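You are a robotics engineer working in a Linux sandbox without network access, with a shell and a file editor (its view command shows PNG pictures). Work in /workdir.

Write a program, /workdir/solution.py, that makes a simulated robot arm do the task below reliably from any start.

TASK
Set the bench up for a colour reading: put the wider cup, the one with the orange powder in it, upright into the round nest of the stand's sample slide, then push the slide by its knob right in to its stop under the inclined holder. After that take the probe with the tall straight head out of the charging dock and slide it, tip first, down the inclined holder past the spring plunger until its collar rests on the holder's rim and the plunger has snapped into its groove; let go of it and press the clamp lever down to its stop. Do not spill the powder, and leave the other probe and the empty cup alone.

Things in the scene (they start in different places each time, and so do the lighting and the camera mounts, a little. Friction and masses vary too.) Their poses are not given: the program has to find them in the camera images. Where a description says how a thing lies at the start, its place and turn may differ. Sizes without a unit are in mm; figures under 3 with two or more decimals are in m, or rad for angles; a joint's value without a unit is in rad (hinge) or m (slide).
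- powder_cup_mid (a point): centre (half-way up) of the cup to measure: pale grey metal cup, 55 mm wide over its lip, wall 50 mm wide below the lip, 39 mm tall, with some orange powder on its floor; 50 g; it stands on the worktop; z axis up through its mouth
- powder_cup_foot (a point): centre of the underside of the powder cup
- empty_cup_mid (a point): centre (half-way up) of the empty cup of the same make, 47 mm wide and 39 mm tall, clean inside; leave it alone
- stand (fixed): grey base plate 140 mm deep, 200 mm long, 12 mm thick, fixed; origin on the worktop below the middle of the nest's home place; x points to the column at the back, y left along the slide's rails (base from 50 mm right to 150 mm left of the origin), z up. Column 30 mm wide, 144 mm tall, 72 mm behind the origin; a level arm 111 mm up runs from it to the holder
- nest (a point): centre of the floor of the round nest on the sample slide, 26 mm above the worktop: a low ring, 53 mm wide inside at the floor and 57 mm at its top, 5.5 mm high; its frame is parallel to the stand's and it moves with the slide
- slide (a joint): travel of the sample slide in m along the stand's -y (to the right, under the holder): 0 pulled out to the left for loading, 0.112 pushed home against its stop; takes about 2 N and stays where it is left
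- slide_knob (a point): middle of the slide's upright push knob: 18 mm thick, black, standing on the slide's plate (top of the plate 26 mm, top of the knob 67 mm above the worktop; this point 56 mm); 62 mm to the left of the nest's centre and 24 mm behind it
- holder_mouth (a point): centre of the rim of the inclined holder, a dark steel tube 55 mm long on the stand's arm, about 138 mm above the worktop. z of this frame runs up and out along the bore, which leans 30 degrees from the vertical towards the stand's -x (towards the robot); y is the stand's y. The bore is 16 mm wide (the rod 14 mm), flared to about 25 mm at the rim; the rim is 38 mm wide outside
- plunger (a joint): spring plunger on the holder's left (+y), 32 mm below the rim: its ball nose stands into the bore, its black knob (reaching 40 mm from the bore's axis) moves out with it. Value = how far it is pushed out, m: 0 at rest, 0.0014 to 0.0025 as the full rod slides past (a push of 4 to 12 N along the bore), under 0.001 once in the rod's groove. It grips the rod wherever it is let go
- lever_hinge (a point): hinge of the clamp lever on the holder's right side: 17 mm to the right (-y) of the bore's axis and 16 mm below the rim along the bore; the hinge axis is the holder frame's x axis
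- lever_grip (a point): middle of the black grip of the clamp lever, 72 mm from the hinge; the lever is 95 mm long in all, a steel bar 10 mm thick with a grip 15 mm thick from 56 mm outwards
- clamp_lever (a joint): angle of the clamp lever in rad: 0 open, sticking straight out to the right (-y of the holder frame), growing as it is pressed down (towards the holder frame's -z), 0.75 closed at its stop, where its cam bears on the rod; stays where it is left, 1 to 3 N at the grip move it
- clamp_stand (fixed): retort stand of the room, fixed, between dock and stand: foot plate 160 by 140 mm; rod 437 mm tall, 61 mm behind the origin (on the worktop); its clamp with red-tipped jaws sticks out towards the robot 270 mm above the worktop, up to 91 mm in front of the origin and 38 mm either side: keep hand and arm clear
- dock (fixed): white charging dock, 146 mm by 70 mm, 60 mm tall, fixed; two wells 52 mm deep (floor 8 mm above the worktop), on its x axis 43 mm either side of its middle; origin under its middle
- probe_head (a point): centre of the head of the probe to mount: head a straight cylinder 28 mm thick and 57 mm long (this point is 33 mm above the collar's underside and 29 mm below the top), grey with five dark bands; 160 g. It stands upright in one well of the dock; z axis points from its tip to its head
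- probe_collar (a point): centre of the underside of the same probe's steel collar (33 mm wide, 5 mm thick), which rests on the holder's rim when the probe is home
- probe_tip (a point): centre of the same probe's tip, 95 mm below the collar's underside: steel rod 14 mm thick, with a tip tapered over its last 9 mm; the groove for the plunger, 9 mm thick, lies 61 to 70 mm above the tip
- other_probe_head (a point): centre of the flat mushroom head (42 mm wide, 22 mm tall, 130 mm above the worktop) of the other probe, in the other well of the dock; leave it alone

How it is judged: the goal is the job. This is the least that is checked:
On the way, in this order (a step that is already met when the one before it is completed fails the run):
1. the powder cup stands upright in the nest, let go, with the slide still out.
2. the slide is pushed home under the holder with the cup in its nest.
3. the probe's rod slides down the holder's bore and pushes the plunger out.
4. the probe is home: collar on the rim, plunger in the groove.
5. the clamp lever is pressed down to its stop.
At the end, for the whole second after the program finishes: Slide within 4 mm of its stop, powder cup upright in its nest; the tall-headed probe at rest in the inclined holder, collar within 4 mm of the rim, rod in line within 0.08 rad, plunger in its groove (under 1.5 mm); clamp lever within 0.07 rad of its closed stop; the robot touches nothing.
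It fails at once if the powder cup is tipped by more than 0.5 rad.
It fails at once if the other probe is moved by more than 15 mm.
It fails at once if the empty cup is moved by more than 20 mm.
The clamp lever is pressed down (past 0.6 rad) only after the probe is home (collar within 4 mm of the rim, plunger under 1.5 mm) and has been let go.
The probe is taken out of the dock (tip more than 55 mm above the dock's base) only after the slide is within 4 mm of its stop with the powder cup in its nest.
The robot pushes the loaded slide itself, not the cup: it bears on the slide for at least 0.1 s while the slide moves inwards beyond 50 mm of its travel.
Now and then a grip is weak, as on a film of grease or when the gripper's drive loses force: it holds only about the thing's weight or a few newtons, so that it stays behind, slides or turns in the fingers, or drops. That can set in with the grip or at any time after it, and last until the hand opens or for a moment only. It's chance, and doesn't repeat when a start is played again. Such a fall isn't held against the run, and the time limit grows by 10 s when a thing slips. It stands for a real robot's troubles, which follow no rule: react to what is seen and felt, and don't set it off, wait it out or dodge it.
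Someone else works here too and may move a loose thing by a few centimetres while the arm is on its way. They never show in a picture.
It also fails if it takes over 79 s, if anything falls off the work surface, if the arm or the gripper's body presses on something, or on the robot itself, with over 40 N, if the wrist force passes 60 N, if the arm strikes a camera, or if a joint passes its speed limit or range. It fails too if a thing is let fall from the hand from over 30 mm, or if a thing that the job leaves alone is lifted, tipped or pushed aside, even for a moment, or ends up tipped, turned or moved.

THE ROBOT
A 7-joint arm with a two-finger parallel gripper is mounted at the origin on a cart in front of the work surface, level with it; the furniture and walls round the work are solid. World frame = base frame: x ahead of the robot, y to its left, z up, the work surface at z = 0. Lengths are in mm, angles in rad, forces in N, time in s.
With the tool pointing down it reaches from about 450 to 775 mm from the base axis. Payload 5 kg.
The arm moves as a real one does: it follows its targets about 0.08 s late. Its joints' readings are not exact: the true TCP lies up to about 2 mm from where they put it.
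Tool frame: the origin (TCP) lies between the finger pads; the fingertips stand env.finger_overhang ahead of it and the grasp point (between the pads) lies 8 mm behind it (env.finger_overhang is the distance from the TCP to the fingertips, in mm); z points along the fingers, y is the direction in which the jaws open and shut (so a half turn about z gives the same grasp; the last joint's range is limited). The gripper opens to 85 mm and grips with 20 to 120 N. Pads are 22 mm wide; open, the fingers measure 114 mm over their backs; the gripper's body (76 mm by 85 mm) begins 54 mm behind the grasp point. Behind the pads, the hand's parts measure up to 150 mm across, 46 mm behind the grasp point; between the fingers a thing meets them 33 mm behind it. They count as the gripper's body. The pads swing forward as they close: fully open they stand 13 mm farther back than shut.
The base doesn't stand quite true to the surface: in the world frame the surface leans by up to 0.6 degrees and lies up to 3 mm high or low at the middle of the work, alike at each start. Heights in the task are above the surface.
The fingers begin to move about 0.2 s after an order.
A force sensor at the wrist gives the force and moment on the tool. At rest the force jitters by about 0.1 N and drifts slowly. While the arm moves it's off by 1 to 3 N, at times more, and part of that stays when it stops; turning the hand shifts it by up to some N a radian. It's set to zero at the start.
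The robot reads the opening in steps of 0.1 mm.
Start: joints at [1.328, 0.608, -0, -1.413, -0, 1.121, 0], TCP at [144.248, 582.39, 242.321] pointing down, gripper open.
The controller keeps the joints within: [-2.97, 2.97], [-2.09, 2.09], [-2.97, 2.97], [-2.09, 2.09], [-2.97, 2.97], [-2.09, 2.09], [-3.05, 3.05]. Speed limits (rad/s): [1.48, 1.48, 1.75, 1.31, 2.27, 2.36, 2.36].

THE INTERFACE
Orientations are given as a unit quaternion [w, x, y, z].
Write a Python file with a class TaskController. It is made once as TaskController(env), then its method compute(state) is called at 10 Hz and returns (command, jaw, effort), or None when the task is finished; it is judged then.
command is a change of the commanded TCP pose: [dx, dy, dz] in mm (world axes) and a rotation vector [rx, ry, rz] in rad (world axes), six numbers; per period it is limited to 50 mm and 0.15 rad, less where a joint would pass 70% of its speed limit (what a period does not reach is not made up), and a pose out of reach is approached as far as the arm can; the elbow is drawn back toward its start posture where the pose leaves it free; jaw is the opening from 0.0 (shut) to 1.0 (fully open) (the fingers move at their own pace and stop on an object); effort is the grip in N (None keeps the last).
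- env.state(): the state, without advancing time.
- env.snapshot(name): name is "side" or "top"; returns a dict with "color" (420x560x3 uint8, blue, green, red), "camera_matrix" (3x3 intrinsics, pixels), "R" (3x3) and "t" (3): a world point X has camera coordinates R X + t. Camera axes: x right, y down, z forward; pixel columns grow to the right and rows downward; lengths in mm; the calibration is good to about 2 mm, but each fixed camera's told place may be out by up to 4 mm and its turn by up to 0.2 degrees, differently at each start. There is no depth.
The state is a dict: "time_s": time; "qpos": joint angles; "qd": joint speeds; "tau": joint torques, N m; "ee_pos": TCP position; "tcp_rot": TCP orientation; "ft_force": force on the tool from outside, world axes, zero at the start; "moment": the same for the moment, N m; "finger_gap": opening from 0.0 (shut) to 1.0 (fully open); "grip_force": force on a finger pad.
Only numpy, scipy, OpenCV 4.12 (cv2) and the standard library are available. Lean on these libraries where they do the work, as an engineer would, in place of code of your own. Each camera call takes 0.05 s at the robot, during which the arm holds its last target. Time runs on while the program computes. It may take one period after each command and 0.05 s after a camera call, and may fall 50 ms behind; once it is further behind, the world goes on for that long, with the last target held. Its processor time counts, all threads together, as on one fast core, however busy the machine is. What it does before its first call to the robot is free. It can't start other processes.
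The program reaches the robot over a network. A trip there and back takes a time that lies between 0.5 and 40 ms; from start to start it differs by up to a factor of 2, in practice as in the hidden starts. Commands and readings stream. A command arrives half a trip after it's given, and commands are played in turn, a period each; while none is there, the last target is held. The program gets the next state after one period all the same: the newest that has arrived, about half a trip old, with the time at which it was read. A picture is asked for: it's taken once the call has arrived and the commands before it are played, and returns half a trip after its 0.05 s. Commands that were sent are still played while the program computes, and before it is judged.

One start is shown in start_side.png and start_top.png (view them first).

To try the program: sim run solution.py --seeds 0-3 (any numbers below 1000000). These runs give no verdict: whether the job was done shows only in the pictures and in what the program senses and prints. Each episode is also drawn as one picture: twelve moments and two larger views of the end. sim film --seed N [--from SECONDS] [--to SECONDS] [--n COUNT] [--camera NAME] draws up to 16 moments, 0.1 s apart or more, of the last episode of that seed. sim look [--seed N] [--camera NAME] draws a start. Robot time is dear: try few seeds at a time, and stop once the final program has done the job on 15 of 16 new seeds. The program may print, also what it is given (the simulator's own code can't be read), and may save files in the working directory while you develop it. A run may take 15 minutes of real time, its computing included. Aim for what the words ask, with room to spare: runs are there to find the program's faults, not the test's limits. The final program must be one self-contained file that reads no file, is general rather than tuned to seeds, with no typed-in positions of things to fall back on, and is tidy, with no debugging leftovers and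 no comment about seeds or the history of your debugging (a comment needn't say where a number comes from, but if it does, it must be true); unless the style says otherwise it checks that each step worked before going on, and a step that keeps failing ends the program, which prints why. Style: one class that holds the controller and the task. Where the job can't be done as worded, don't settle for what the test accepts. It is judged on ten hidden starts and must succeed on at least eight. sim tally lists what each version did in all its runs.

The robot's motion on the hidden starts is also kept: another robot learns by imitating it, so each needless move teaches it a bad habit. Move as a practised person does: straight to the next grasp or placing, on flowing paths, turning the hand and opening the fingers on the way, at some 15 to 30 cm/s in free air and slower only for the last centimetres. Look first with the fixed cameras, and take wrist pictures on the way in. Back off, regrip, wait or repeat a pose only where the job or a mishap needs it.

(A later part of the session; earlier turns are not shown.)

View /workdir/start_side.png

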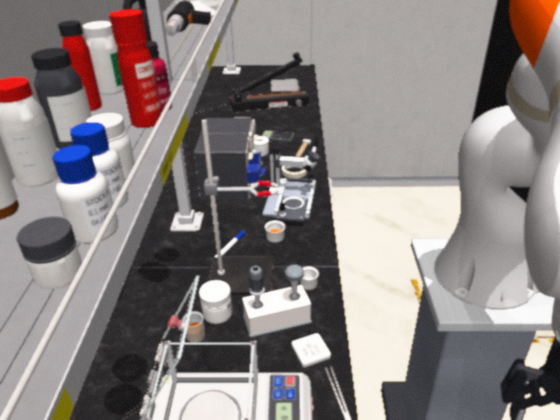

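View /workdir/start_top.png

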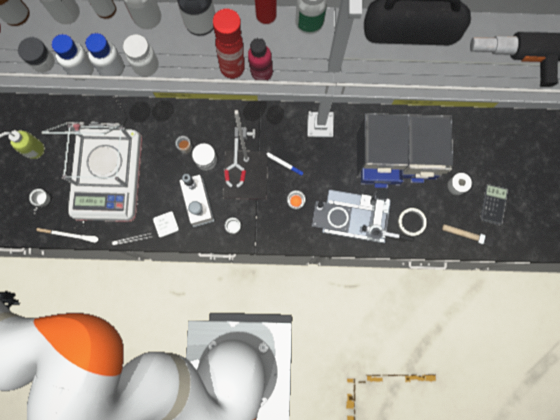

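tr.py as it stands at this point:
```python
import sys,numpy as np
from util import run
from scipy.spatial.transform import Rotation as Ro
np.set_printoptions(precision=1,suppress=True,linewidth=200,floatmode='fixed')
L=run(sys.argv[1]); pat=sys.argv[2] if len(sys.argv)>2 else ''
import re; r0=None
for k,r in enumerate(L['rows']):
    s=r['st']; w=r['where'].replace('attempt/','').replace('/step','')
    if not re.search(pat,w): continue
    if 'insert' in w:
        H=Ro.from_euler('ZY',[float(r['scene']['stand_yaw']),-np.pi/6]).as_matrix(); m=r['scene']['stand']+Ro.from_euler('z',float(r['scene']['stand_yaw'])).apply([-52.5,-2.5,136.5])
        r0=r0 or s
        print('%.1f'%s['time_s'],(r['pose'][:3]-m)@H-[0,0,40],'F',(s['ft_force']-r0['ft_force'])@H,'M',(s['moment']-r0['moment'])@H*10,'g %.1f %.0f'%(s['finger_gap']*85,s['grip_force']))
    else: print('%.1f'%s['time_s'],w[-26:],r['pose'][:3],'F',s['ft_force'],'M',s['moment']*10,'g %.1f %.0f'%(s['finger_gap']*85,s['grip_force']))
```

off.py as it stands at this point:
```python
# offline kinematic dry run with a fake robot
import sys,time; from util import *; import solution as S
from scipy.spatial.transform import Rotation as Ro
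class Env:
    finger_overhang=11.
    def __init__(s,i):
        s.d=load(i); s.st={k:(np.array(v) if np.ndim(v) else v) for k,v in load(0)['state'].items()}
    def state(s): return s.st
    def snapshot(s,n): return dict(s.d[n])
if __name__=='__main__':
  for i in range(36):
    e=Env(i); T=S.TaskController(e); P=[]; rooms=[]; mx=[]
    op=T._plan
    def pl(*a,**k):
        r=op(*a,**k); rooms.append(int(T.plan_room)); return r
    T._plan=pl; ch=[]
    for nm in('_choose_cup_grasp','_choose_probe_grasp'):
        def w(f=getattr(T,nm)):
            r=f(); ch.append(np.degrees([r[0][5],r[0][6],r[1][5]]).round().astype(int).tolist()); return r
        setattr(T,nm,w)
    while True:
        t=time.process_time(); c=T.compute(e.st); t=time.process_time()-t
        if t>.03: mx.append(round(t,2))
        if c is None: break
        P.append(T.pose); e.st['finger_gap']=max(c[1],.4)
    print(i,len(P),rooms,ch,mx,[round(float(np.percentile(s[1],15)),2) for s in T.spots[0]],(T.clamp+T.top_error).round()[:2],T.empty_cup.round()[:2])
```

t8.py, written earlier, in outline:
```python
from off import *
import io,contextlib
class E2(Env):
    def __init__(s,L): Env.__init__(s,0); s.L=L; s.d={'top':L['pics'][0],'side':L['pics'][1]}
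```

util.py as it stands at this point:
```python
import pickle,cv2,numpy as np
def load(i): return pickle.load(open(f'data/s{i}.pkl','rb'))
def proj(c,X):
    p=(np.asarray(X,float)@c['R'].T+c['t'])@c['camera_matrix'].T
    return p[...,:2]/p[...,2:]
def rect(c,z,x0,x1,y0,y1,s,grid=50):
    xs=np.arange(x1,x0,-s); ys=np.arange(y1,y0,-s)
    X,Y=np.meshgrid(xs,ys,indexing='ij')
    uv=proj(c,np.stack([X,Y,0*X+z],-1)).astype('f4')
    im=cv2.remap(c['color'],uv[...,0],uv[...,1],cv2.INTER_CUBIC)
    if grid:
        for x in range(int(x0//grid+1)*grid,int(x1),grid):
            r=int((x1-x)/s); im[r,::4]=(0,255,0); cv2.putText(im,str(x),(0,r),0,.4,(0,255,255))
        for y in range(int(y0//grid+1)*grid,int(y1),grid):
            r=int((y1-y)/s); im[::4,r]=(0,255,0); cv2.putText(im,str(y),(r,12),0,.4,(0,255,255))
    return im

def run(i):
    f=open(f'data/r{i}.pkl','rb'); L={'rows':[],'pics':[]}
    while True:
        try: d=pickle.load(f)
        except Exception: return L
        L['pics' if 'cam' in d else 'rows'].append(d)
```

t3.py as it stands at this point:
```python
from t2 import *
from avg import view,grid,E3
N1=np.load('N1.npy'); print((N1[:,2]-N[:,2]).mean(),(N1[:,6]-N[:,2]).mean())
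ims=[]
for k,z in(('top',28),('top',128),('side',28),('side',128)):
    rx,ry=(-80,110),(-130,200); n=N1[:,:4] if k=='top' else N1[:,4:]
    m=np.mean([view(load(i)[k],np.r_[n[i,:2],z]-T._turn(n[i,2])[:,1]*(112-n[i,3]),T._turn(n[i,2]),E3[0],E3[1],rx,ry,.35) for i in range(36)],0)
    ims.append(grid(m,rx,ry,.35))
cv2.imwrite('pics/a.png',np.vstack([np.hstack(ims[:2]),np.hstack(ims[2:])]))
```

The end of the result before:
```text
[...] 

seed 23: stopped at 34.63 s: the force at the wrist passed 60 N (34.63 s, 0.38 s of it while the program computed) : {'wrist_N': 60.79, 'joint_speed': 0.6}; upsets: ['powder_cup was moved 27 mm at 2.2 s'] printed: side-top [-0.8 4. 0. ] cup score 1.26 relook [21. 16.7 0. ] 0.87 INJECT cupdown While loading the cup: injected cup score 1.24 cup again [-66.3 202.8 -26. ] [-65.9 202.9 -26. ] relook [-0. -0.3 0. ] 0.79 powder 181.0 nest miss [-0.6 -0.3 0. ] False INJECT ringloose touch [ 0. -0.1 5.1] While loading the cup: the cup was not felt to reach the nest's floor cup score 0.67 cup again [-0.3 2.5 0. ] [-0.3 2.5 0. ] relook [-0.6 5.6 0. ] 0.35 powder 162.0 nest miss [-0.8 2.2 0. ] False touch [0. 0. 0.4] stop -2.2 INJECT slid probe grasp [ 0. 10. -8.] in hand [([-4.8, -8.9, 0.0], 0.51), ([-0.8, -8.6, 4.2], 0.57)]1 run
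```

```bash
cd /workdir; python tr.py 23 insert | tail -14; python tr.py 22 'insert|mount_probe/grip' | tail -75 | awk 'NR<28 || NR%3==0'; cat > t10.py <<'E'
from off import *
import io,contextlib
from t8 import setup
ims=[]
for sd in map(int,sys.argv[1:]):
  L,e,T=setup(sd)
  for p in L['pics']:
    if p['cam']!='side' or p['k']>=len(L['rows']) or p['k']==0 or 'enter_holder/hold' not in L['rows'][p['k']-1]['where']: continue
    T._shift_scene(L['rows'][p['k']]['scene']['stand']-T.stand); T.pose=p['pose']; e.d['side']=p; T._see_probe_in_hand(); q=T._look('side'); m,H=T._holder()
    U,V=np.meshgrid(np.arange(-40,40.,.5),np.arange(20,-170,-.5))
    uv=T._project(q,p['pose'][:3]+U[...,None]*H[:,0]+V[...,None]*H[:,2]).astype('f4')
    a,b=[cv2.remap(x['color'],uv,None,cv2.INTER_CUBIC) for x in(p,L['pics'][1])]
    d=np.clip(128+3*(a.astype(int)-b),0,255).astype('u1')
    for im in(a,d): im[120,::4]=(0,255,0); im[310,::4]=(0,255,0); im[::4,80]=(0,255,0)
    cv2.putText(a,str(sd),(3,15),0,.5,(0,255,255)); ims.append(np.vstack([a,d]))
cv2.imwrite('pics/a.png',np.hstack(ims))
E
python t10.py 13 14 15 16 17 18 19 20 22 23
```

View /workdir/pics/a.png

```text
33.3 [ 8.8 -0.4 51.5] F [-0.4 -0.6  4.5] M [-1.2  0.0  0.0] g 26.5 28
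33.4 [ 8.9 -0.4 47.6] F [ 0.3 -0.1  6.1] M [ 0.0 -0.5 -0.1] g 26.5 28
33.5 [ 9.0 -0.4 43.4] F [0.7 0.0 7.1] M [ 0.6  0.4 -0.1] g 26.5 28
33.6 [ 9.1 -0.4 38.8] F [-0.3  0.7  7.8] M [ 0.8  2.1 -0.1] g 26.5 29
33.7 [ 9.1 -0.3 34.3] F [-0.7  0.6  7.0] M [ 0.7  1.4 -0.1] g 26.5 29
33.8 [ 9.1 -0.3 29.8] F [-0.3 -0.1  7.5] M [ 0.8  1.6 -0.0] g 26.5 29
33.9 [ 9.2 -0.3 25.3] F [-0.1 -0.2  7.4] M [ 0.9  1.9 -0.1] g 26.5 29
34.0 [ 8.7 -0.2 23.8] F [-3.2  0.3 10.0] M [ 2.1  9.4 -0.3] g 26.5 29
34.1 [ 8.2 -0.2 22.8] F [-4.2  0.3  9.3] M [ 1.1 10.9 -0.2] g 26.5 29
34.2 [ 7.9 -0.1 21.2] F [-2.9  0.1  8.3] M [ 0.6  7.3 -0.1] g 26.5 29
34.3 [ 7.8 -0.1 19.1] F [-1.5  0.2  5.5] M [ 0.3  3.8 -0.2] g 26.5 28
34.4 [ 7.8 -0.1 17.5] F [-0.6  0.3  5.1] M [ 0.5  2.7 -0.1] g 26.5 28
34.5 [ 7.8 -0.1 16.3] F [-0.8  0.1  5.7] M [ 0.9  2.6 -0.1] g 26.5 28
34.6 [ 7.0  0.5 18.3] F [-5.1  5.0 66.0] M [11.7 31.9 -1.0] g 26.5 34
24.2 [ 3.5 -0.7 43.3] F [-0.4 -0.1  6.1] M [ 0.3  0.9 -0.2] g 27.0 25
24.3 [ 3.3 -0.6 43.0] F [-0.2  0.4  7.3] M [ 0.9  0.5 -0.1] g 27.0 25
24.4 [ 3.2 -0.6 42.6] F [-0.0  0.3  8.9] M [ 1.4  0.0 -0.1] g 27.0 25
24.5 [ 3.0 -0.5 42.3] F [-0.1  0.6  9.8] M [ 1.6 -0.4 -0.0] g 27.0 25
24.6 [ 2.8 -0.4 42.0] F [-0.1  0.9 10.4] M [ 2.1 -0.5  0.0] g 27.0 25
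24.7 [ 2.7 -0.3 41.7] F [0.0 0.8 9.9] M [ 1.9 -0.6 -0.1] g 27.0 25
24.8 [ 2.5 -0.3 41.3] F [0.1 0.5 9.5] M [ 1.7 -0.8 -0.1] g 27.0 25
24.9 [ 2.5 -0.2 40.9] F [0.2 0.2 5.0] M [ 0.4 -0.1 -0.1] g 27.0 25
25.0 [ 2.5 -0.2 40.5] F [ 0.2 -0.1  5.6] M [ 0.4 -0.3 -0.1] g 27.0 25
25.1 [ 2.5 -0.2 40.0] F [0.1 0.0 5.2] M [ 0.4 -0.2 -0.1] g 27.0 25
25.2 [ 2.4 -0.2 39.6] F [ 0.0 -0.0  5.0] M [ 0.4 -0.2 -0.1] g 27.0 25
25.3 [ 2.4 -0.2 39.2] F [ 0.1 -0.3  5.0] M [ 0.6 -0.3 -0.2] g 27.0 25
25.4 [ 2.4 -0.2 38.7] F [0.4 0.2 4.9] M [ 0.6 -0.4 -0.1] g 27.0 25
25.5 [ 2.4 -0.2 38.3] F [0.4 0.3 4.5] M [ 0.6 -0.3 -0.1] g 27.0 25
25.6 [ 2.4 -0.2 37.9] F [ 0.3 -0.1  5.0] M [ 0.2 -0.3 -0.2] g 27.0 25
25.7 [ 2.4 -0.2 37.4] F [ 0.2 -0.3  5.3] M [ 0.0 -0.5 -0.2] g 27.0 25
25.8 [ 2.4 -0.2 37.0] F [0.5 0.1 5.3] M [ 0.2 -0.4 -0.2] g 27.0 25
25.9 [ 2.4 -0.2 36.5] F [ 0.7 -0.0  5.0] M [ 0.2 -0.5 -0.2] g 27.0 25
26.0 [ 2.4 -0.2 36.1] F [ 0.3 -0.2  4.8] M [ 0.1 -0.3 -0.2] g 27.0 25
26.1 [ 2.4 -0.2 35.7] F [0.3 0.2 4.9] M [ 0.3 -0.3 -0.1] g 27.0 25
26.2 [ 2.3 -0.2 35.2] F [0.5 0.1 5.0] M [ 0.7 -0.4 -0.2] g 27.0 25
26.3 [ 2.3 -0.2 34.8] F [ 0.5 -0.1  4.9] M [ 0.6 -0.4 -0.3] g 27.0 25
26.4 [ 2.3 -0.2 34.4] F [-0.0 -0.3  5.2] M [ 0.1 -0.3 -0.4] g 27.0 25
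26.5 [ 2.3 -0.2 33.9] F [ 0.1 -0.4  4.9] M [-0.1 -0.2 -0.3] g 27.0 25
26.6 [ 2.3 -0.1 33.5] F [ 0.4 -0.3  5.4] M [-0.0 -0.4 -0.2] g 27.0 25
26.7 [ 2.3 -0.1 33.1] F [ 0.6 -0.4  5.3] M [-0.2 -0.5 -0.2] g 27.0 25
26.8 [ 2.3 -0.1 32.6] F [ 0.4 -0.3  5.3] M [-0.1 -0.5 -0.2] g 27.0 25
27.1 [ 2.3 -0.2 31.3] F [ 0.1 -0.3  4.5] M [-0.3 -0.4 -0.3] g 27.0 25
27.4 [ 2.3 -0.2 30.0] F [ 0.2 -0.6  4.9] M [-0.5 -0.4 -0.4] g 27.0 25
27.7 [ 2.3 -0.2 28.6] F [ 0.3 -0.3  5.1] M [-0.5 -0.5 -0.3] g 27.0 25
32.2 mount_probe/grip/grip/hold [ 368.7 -391.0  189.7] F [ 1.2  0.3 -1.1] M [0.1 5.5 0.3] g 52.0 0
32.5 mount_probe/grip/grip/hold [ 368.7 -391.0  189.7] F [ 0.4  0.6 -0.1] M [0.0 5.5 0.2] g 41.2 0
32.8 [ 2.3 -1.2 15.4] F [ 0.9 -0.8  5.5] M [-1.8 -2.6 -0.1] g 27.0 25
33.1 [ 2.2 -1.2  9.2] F [ 1.1 -0.5  6.2] M [-0.2 -4.1 -0.2] g 27.0 25
33.4 [ 2.2 -1.2  6.8] F [ 1.1 -0.6  5.6] M [-1.0 -4.5 -0.1] g 27.0 25
33.7 [ 2.3 -1.2  5.5] F [ 1.7 -0.4  5.7] M [-0.4 -4.9  0.0] g 27.0 25
34.0 [ 2.3 -1.2  4.2] F [ 1.5 -0.5  5.7] M [-0.8 -4.7 -0.1] g 27.0 25
34.3 [ 2.4 -1.2  2.9] F [ 1.8 -0.3  5.3] M [ 0.0 -5.2 -0.1] g 27.0 25
34.6 [ 2.4 -1.2  1.6] F [ 1.6 -0.5  4.6] M [-1.0 -4.4 -0.1] g 27.0 25
34.9 [ 2.4 -1.3  0.3] F [ 1.6 -0.5  2.9] M [-0.9 -4.5 -0.1] g 27.0 25
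35.2 [ 2.4 -1.3 -1.0] F [ 1.8 -0.7  2.3] M [-0.8 -4.8 -0.1] g 27.0 25
35.5 [ 2.5 -1.3 -2.3] F [ 1.7 -0.1  2.7] M [-0.1 -4.6 -0.1] g 27.0 25
35.8 [ 2.6 -1.2 -3.5] F [ 1.5  0.6 11.0] M [ 2.1 -3.7 -0.2] g 27.0 26
DBG in hand [([0.1, 2.4, 0.0], 0.59), ([0.5, 2.3, 0.3], 0.59)]
DBG in hand [([3.1, -1.6, 0.0], 0.6), ([5.1, -1.5, 2.4], 0.62)]
DBG in hand [([-3.5, -3.6, 0.0], 0.57), ([0.5, -3.1, 4.7], 0.64)]
DBG in hand [([-2.5, -1.7, 0.0], 0.5), ([-1.0, -2.6, 1.8], 0.51)]
DBG in hand [([1.4, 1.8, 0.0], 0.6), ([-0.2, 0.4, -1.9], 0.61)]
DBG in hand [([1.5, -3.8, 0.0], 0.53), ([1.9, -3.9, 0.2], 0.53)]
DBG in hand [([1.8, -10.0, 0.0], 0.54), ([-0.1, -9.3, -2.1], 0.56)]
DBG in hand [([-1.9, -2.5, 0.0], 0.6), ([-3.0, -2.5, -1.1], 0.61)]
DBG in hand [([-17.4, 7.3, 0.0], 0.36), ([-10.4, -6.7, 10.2], 0.6)]
DBG in hand [([-3.5, -5.9, 0.0], 0.45), ([-0.1, -4.8, 4.1], 0.5)]
DBG in hand [([-4.8, -8.9, 0.0], 0.51), ([-0.8, -8.6, 4.2], 0.57)]
```

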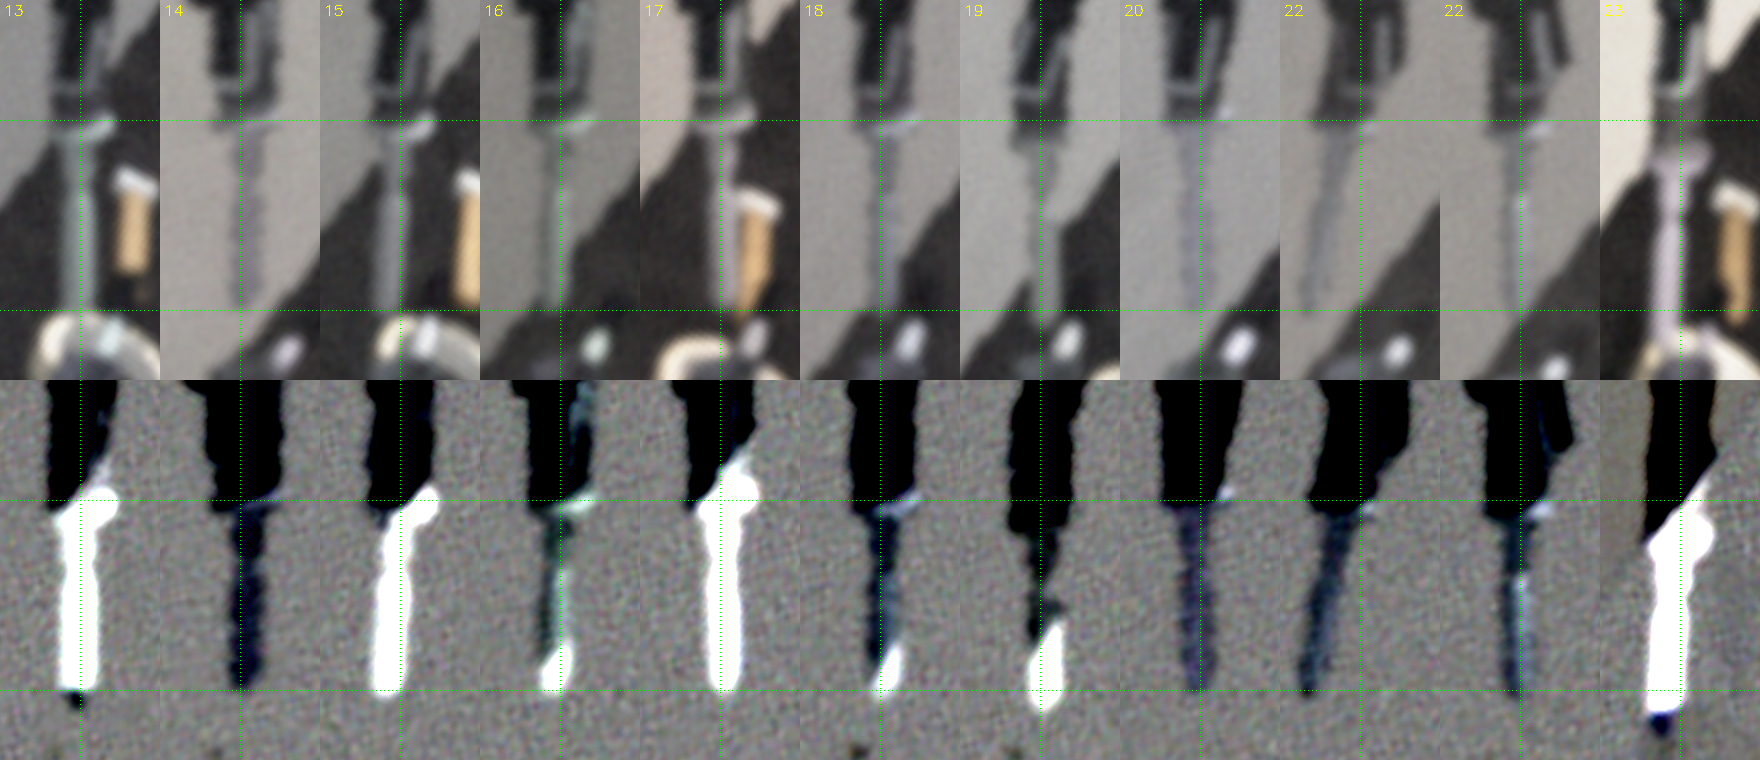

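```bash
cd /workdir; cat > t11.py <<'E'
import sys; from util import *
np.set_printoptions(precision=2,suppress=True,linewidth=200)
lim=np.array([1.48,1.48,1.75,1.31,2.27,2.36,2.36])
for sd in sys.argv[1:]:
    R=run(sd)['rows']; q=np.array([r['st']['qpos'] for r in R]); qd=np.array([r['st']['qd'] for r in R])/lim
    print(sd,'q4',q[:,3].min().round(3),'q6',q[:,5].min().round(2),q[:,5].max().round(2),'q5',np.abs(q[:,4]).max().round(2),'q7',np.abs(q[:,6]).max().round(2),np.abs(qd).max(0),[(R[k]['st']['time_s'].__round__(1),(R[k]['felt']-R[k]['pose'][:3]).round(1).tolist()) for k in range(3,len(R)) if np.abs(R[k]['pose']-R[k-3]['pose']).max()<1e-6 and np.abs(R[k]['felt']-R[k]['pose'][:3]).max()>1.5][:4])
E
python t11.py 13 14 15 16 17 18 19 20 21 22 23; python - <<'E'
from util import *
np.set_printoptions(precision=2,suppress=True,linewidth=200)
for r in run(22)['rows']:
    if 17<r['st']['time_s']<22.2: print(round(r['st']['time_s'],1),r['where'][-25:],r['pose'],r['felt']-r['pose'][:3],r['st']['qpos'])
E
```

```text
13 q4 -2.03 q6 0.47 1.16 q5 0.72 q7 1.87 [0.61 0.53 0.18 0.53 0.27 0.37 0.54] []
14 q4 -2.031 q6 0.45 1.4 q5 0.85 q7 2.24 [0.54 0.36 0.14 0.53 0.29 0.35 0.53] []
15 q4 -2.042 q6 0.44 1.18 q5 0.71 q7 1.83 [0.57 0.53 0.15 0.54 0.32 0.34 0.56] []
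16 q4 -2.033 q6 0.32 1.24 q5 0.96 q7 2.02 [0.44 0.41 0.34 0.55 0.41 0.39 0.55] []
17 q4 -2.03 q6 0.39 1.18 q5 0.97 q7 2.0 [0.5  0.42 0.13 0.54 0.4  0.4  0.53] []
18 q4 -2.04 q6 0.48 1.21 q5 0.7 q7 1.93 [0.49 0.5  0.15 0.53 0.3  0.34 0.55] []
19 q4 -2.032 q6 0.42 1.34 q5 0.73 q7 2.41 [0.6  0.51 0.18 0.54 0.37 0.32 0.54] []
20 q4 -2.035 q6 0.44 1.23 q5 0.69 q7 2.06 [0.64 0.49 0.28 0.56 0.35 0.38 0.41] []
21 q4 -2.059 q6 0.43 1.49 q5 0.31 q7 2.42 [0.43 0.44 0.23 0.53 0.13 0.17 0.29] []
22 q4 -2.092 q6 0.28 1.33 q5 1.18 q7 2.3 [0.45 0.41 0.18 0.54 0.33 0.42 0.55] [(15.4, [6.8, 2.4, 2.0]), (15.5, [6.8, 2.4, 2.0]), (28.2, [6.4, 2.2, 1.9]), (32.4, [6.5, 2.3, 1.9])]
23 q4 -2.037 q6 0.41 1.22 q5 0.53 q7 2.43 [0.6  0.36 0.22 0.54 0.33 0.26 0.55] []
17.1 t/mount_probe/travel/step [ 412.81 -111.88  284.73   -0.      0.09   -0.     -0.23] [18.28 49.04 -4.62] [ 0.12  0.17 -0.3  -1.98  0.09  0.89 -0.23]
17.2 t/mount_probe/travel/step [ 406.3  -135.05  287.54   -0.      0.06   -0.     -0.22] [18.91 47.6  -3.9 ] [ 0.07  0.15 -0.32 -1.99  0.1   0.88 -0.3 ]
17.3 t/mount_probe/travel/step [ 399.51 -157.52  290.02   -0.      0.03   -0.     -0.21] [19.51 46.26 -3.24] [ 0.02  0.14 -0.33 -2.    0.11  0.88 -0.37]
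17.4 t/mount_probe/travel/step [ 392.48 -179.37  292.22    0.     -0.      0.     -0.2 ] [19.97 45.   -2.68] [-0.02  0.13 -0.35 -2.    0.13  0.87 -0.45]
17.5 t/mount_probe/travel/step [ 385.21 -200.67  294.15    0.     -0.04    0.     -0.18] [20.42 43.89 -2.16] [-0.07  0.12 -0.37 -2.01  0.16  0.86 -0.53]
17.6 t/mount_probe/travel/step [ 377.72 -221.48  295.83    0.     -0.08    0.     -0.17] [20.85 42.93 -1.66] [-0.12  0.12 -0.39 -2.01  0.18  0.85 -0.61]
17.7 t/mount_probe/travel/step [ 370.   -241.86  297.26    0.     -0.12    0.     -0.15] [21.27 42.05 -1.19] [-0.17  0.11 -0.41 -2.01  0.22  0.85 -0.69]
17.8 t/mount_probe/travel/step [ 362.05 -261.9   298.44    0.     -0.17    0.     -0.14] [21.72 41.32 -0.72] [-0.21  0.11 -0.42 -2.01  0.26  0.84 -0.78]
17.9 t/mount_probe/travel/step [ 353.85 -281.72  299.35    0.     -0.21    0.     -0.12] [22.18 40.83 -0.22] [-0.27  0.11 -0.43 -2.01  0.3   0.83 -0.88]
18.0 t/mount_probe/travel/step [ 345.41 -301.51  299.95    0.     -0.27    0.     -0.1 ] [22.63 40.58  0.33] [-0.32  0.12 -0.45 -2.01  0.35  0.83 -0.98]
18.1 t/mount_probe/travel/step [ 336.69 -321.51  300.21    0.     -0.32    0.     -0.08] [23.13 40.82  0.89] [-0.38  0.13 -0.46 -2.01  0.41  0.83 -1.08]
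18.2 t/mount_probe/travel/step [ 327.67 -342.01  300.08    0.     -0.38    0.     -0.06] [23.68 41.46  1.63] [-0.44  0.14 -0.47 -2.    0.47  0.84 -1.19]
18.3 t/mount_probe/travel/step [ 318.88 -362.87  298.85    0.     -0.44    0.     -0.03] [23.76 42.32  3.08] [-0.51  0.16 -0.47 -1.99  0.54  0.85 -1.3 ]
18.4 t/mount_probe/travel/step [ 313.2  -379.26  295.54    0.     -0.49    0.     -0.01] [20.48 38.18  6.09] [-0.57  0.18 -0.48 -1.98  0.61  0.86 -1.41]
18.5 t/mount_probe/travel/step [ 312.19 -389.01  289.36    0.     -0.52    0.     -0.  ] [13.22 27.89 10.8 ] [-0.63  0.21 -0.49 -1.97  0.69  0.88 -1.52]
18.6 t/mount_probe/travel/step [ 315.62 -391.17  281.64    0.     -0.52    0.      0.  ] [ 4.55 14.3  14.93] [-0.68  0.24 -0.49 -1.95  0.75  0.9  -1.61]
18.7 t/mount_probe/travel/step [ 317.28 -391.16  278.76    0.     -0.52    0.      0.  ] [ 2.07  5.08 11.67] [-0.71  0.27 -0.49 -1.95  0.79  0.9  -1.66]
18.8 be/enter_holder/hold/step [ 317.28 -391.16  278.76    0.     -0.52    0.      0.  ] [4.63 2.6  5.02] [-0.72  0.29 -0.48 -1.95  0.82  0.89 -1.69]
18.9 r_holder/line/follow/step [ 317.   -391.17  279.52    0.     -0.52    0.     -0.01] [6.5  2.41 1.39] [-0.72  0.29 -0.48 -1.95  0.82  0.89 -1.69]
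19.0 r_holder/line/follow/step [ 316.15 -391.17  281.78    0.     -0.52    0.     -0.06] [ 7.64  2.43 -1.02] [-0.72  0.3  -0.47 -1.95  0.83  0.89 -1.7 ]
19.1 r_holder/line/follow/step [ 314.93 -391.17  285.03    0.     -0.52    0.     -0.12] [ 8.55  2.5  -3.33] [-0.74  0.29 -0.47 -1.96  0.85  0.89 -1.72]
19.2 r_holder/line/follow/step [ 314.08 -391.18  287.28    0.     -0.52    0.     -0.16] [ 8.57  2.62 -3.38] [-0.77  0.29 -0.46 -1.97  0.91  0.9  -1.79]
19.3 r_holder/line/follow/step [ 313.79 -391.18  288.04    0.     -0.52    0.     -0.18] [ 7.6   2.55 -1.26] [-0.8   0.29 -0.45 -2.    0.98  0.92 -1.87]
19.4 be/enter_holder/hold/step [ 313.79 -391.18  288.04    0.     -0.52    0.     -0.18] [6.67 2.35 0.84] [-0.83  0.29 -0.44 -2.01  1.03  0.93 -1.92]
19.5 r_holder/line/follow/step [ 315.44 -391.17  285.54    0.     -0.52    0.     -0.18] [4.73 2.24 4.19] [-0.85  0.29 -0.44 -2.01  1.05  0.94 -1.95]
19.7 r_holder/line/follow/step [ 320.   -391.16  278.6     0.     -0.52    0.     -0.18] [ 0.54  2.24 10.83] [-0.86  0.29 -0.42 -2.02  1.05  0.93 -1.95]
19.8 r_holder/line/follow/step [ 325.08 -391.14  270.89    0.     -0.52    0.     -0.18] [-2.45  2.2  15.47] [-0.86  0.29 -0.42 -2.02  1.06  0.93 -1.95]
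19.9 r_holder/line/follow/step [ 329.64 -391.12  263.95    0.     -0.52    0.     -0.18] [-2.69  2.22 15.87] [-0.86  0.31 -0.41 -2.02  1.08  0.91 -1.97]
20.0 r_holder/line/follow/step [ 331.29 -391.12  261.44    0.     -0.52    0.     -0.18] [ 0.53  2.25 10.89] [-0.86  0.32 -0.4  -2.02  1.09  0.9  -1.98]
20.1 _probe/insert/insert/step [ 333.65 -391.11  257.35    0.     -0.52    0.     -0.18] [2.25 2.4  8.84] [-0.87  0.34 -0.38 -2.02  1.11  0.89 -1.99]
20.2 _probe/insert/insert/step [ 336.05 -391.1   253.2     0.     -0.52    0.     -0.18] [1.94 2.3  9.6 ] [-0.87  0.34 -0.37 -2.02  1.12  0.88 -2.  ]
20.3 _probe/insert/insert/step [ 338.44 -391.1   249.05    0.     -0.52    0.     -0.18] [1.87 2.31 9.81] [-0.89  0.35 -0.34 -2.02  1.12  0.87 -2.  ]
20.4 _probe/insert/insert/step [ 340.84 -391.09  244.9     0.     -0.52    0.     -0.18] [1.86 2.31 9.84] [-0.9   0.36 -0.33 -2.02  1.13  0.85 -2.01]
20.5 _probe/insert/insert/step [ 343.22 -391.08  240.77    0.     -0.52    0.     -0.18] [1.85 2.28 9.83] [-0.9   0.37 -0.32 -2.02  1.14  0.85 -2.02]
20.6 _probe/insert/insert/step [ 344.99 -391.07  237.39    0.     -0.52    0.     -0.18] [2.46 2.29 9.03] [-0.91  0.38 -0.3  -2.02  1.14  0.84 -2.03]
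20.7 _probe/insert/insert/step [ 346.48 -391.07  234.37    0.     -0.52    0.     -0.18] [3.18 2.28 8.04] [-0.92  0.39 -0.29 -2.02  1.15  0.83 -2.03]
20.8 _probe/insert/insert/step [ 348.09 -391.06  231.19    0.     -0.52    0.     -0.18] [3.37 2.31 7.8 ] [-0.93  0.39 -0.27 -2.02  1.16  0.82 -2.04]
20.9 _probe/insert/insert/step [ 349.48 -391.06  228.43    0.     -0.52    0.     -0.18] [3.53 2.29 7.49] [-0.94  0.4  -0.25 -2.02  1.16  0.81 -2.04]
21.0 _probe/insert/insert/step [ 350.63 -391.05  226.15    0.     -0.52    0.     -0.18] [3.92 2.27 6.69] [-0.94  0.4  -0.24 -2.02  1.17  0.8  -2.05]
21.1 _probe/insert/insert/step [ 351.26 -391.2   224.8     0.     -0.52    0.     -0.18] [4.67 2.41 5.34] [-0.95  0.41 -0.23 -2.02  1.17  0.79 -2.05]
21.2 _probe/insert/insert/step [ 351.55 -391.43  223.95    0.     -0.52    0.     -0.18] [5.38 2.38 4.11] [-0.95  0.41 -0.23 -2.02  1.18  0.79 -2.06]
21.3 _probe/insert/insert/step [ 351.87 -391.62  223.1     0.     -0.52    0.     -0.18] [5.71 2.47 3.58] [-0.96  0.42 -0.22 -2.02  1.18  0.79 -2.06]
21.4 _probe/insert/insert/step [ 352.23 -391.74  222.19    0.     -0.52    0.     -0.18] [5.72 2.41 3.6 ] [-0.96  0.42 -0.21 -2.02  1.18  0.78 -2.06]
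21.5 _probe/insert/insert/step [ 352.59 -391.81  221.34    0.     -0.52    0.     -0.18] [5.67 2.34 3.58] [-0.97  0.42 -0.21 -2.02  1.18  0.78 -2.06]
21.6 _probe/insert/insert/step [ 352.92 -391.86  220.61    0.     -0.52    0.     -0.18] [5.71 2.32 3.38] [-0.97  0.42 -0.2  -2.02  1.18  0.78 -2.07]
21.7 _probe/insert/insert/step [ 353.18 -391.88  220.04    0.     -0.52    0.     -0.18] [5.85 2.3  3.13] [-0.98  0.42 -0.19 -2.02  1.18  0.77 -2.07]
21.8 _probe/insert/insert/step [ 353.39 -391.9   219.61    0.     -0.52    0.     -0.18] [5.93 2.28 2.84] [-0.98  0.43 -0.19 -2.02  1.18  0.77 -2.07]
21.9 _probe/insert/insert/step [ 353.57 -391.91  219.22    0.     -0.52    0.     -0.18] [6.04 2.28 2.66] [-0.99  0.43 -0.18 -2.02  1.18  0.77 -2.07]
22.0 _probe/insert/insert/step [ 353.77 -391.91  218.84    0.     -0.52    0.     -0.18] [6.04 2.27 2.62] [-1.    0.43 -0.16 -2.02  1.17  0.76 -2.06]
22.1 _probe/insert/insert/step [ 353.98 -391.92  218.45    0.     -0.52    0.     -0.18] [6.02 2.25 2.61] [-1.    0.43 -0.16 -2.02  1.17  0.76 -2.06]
```

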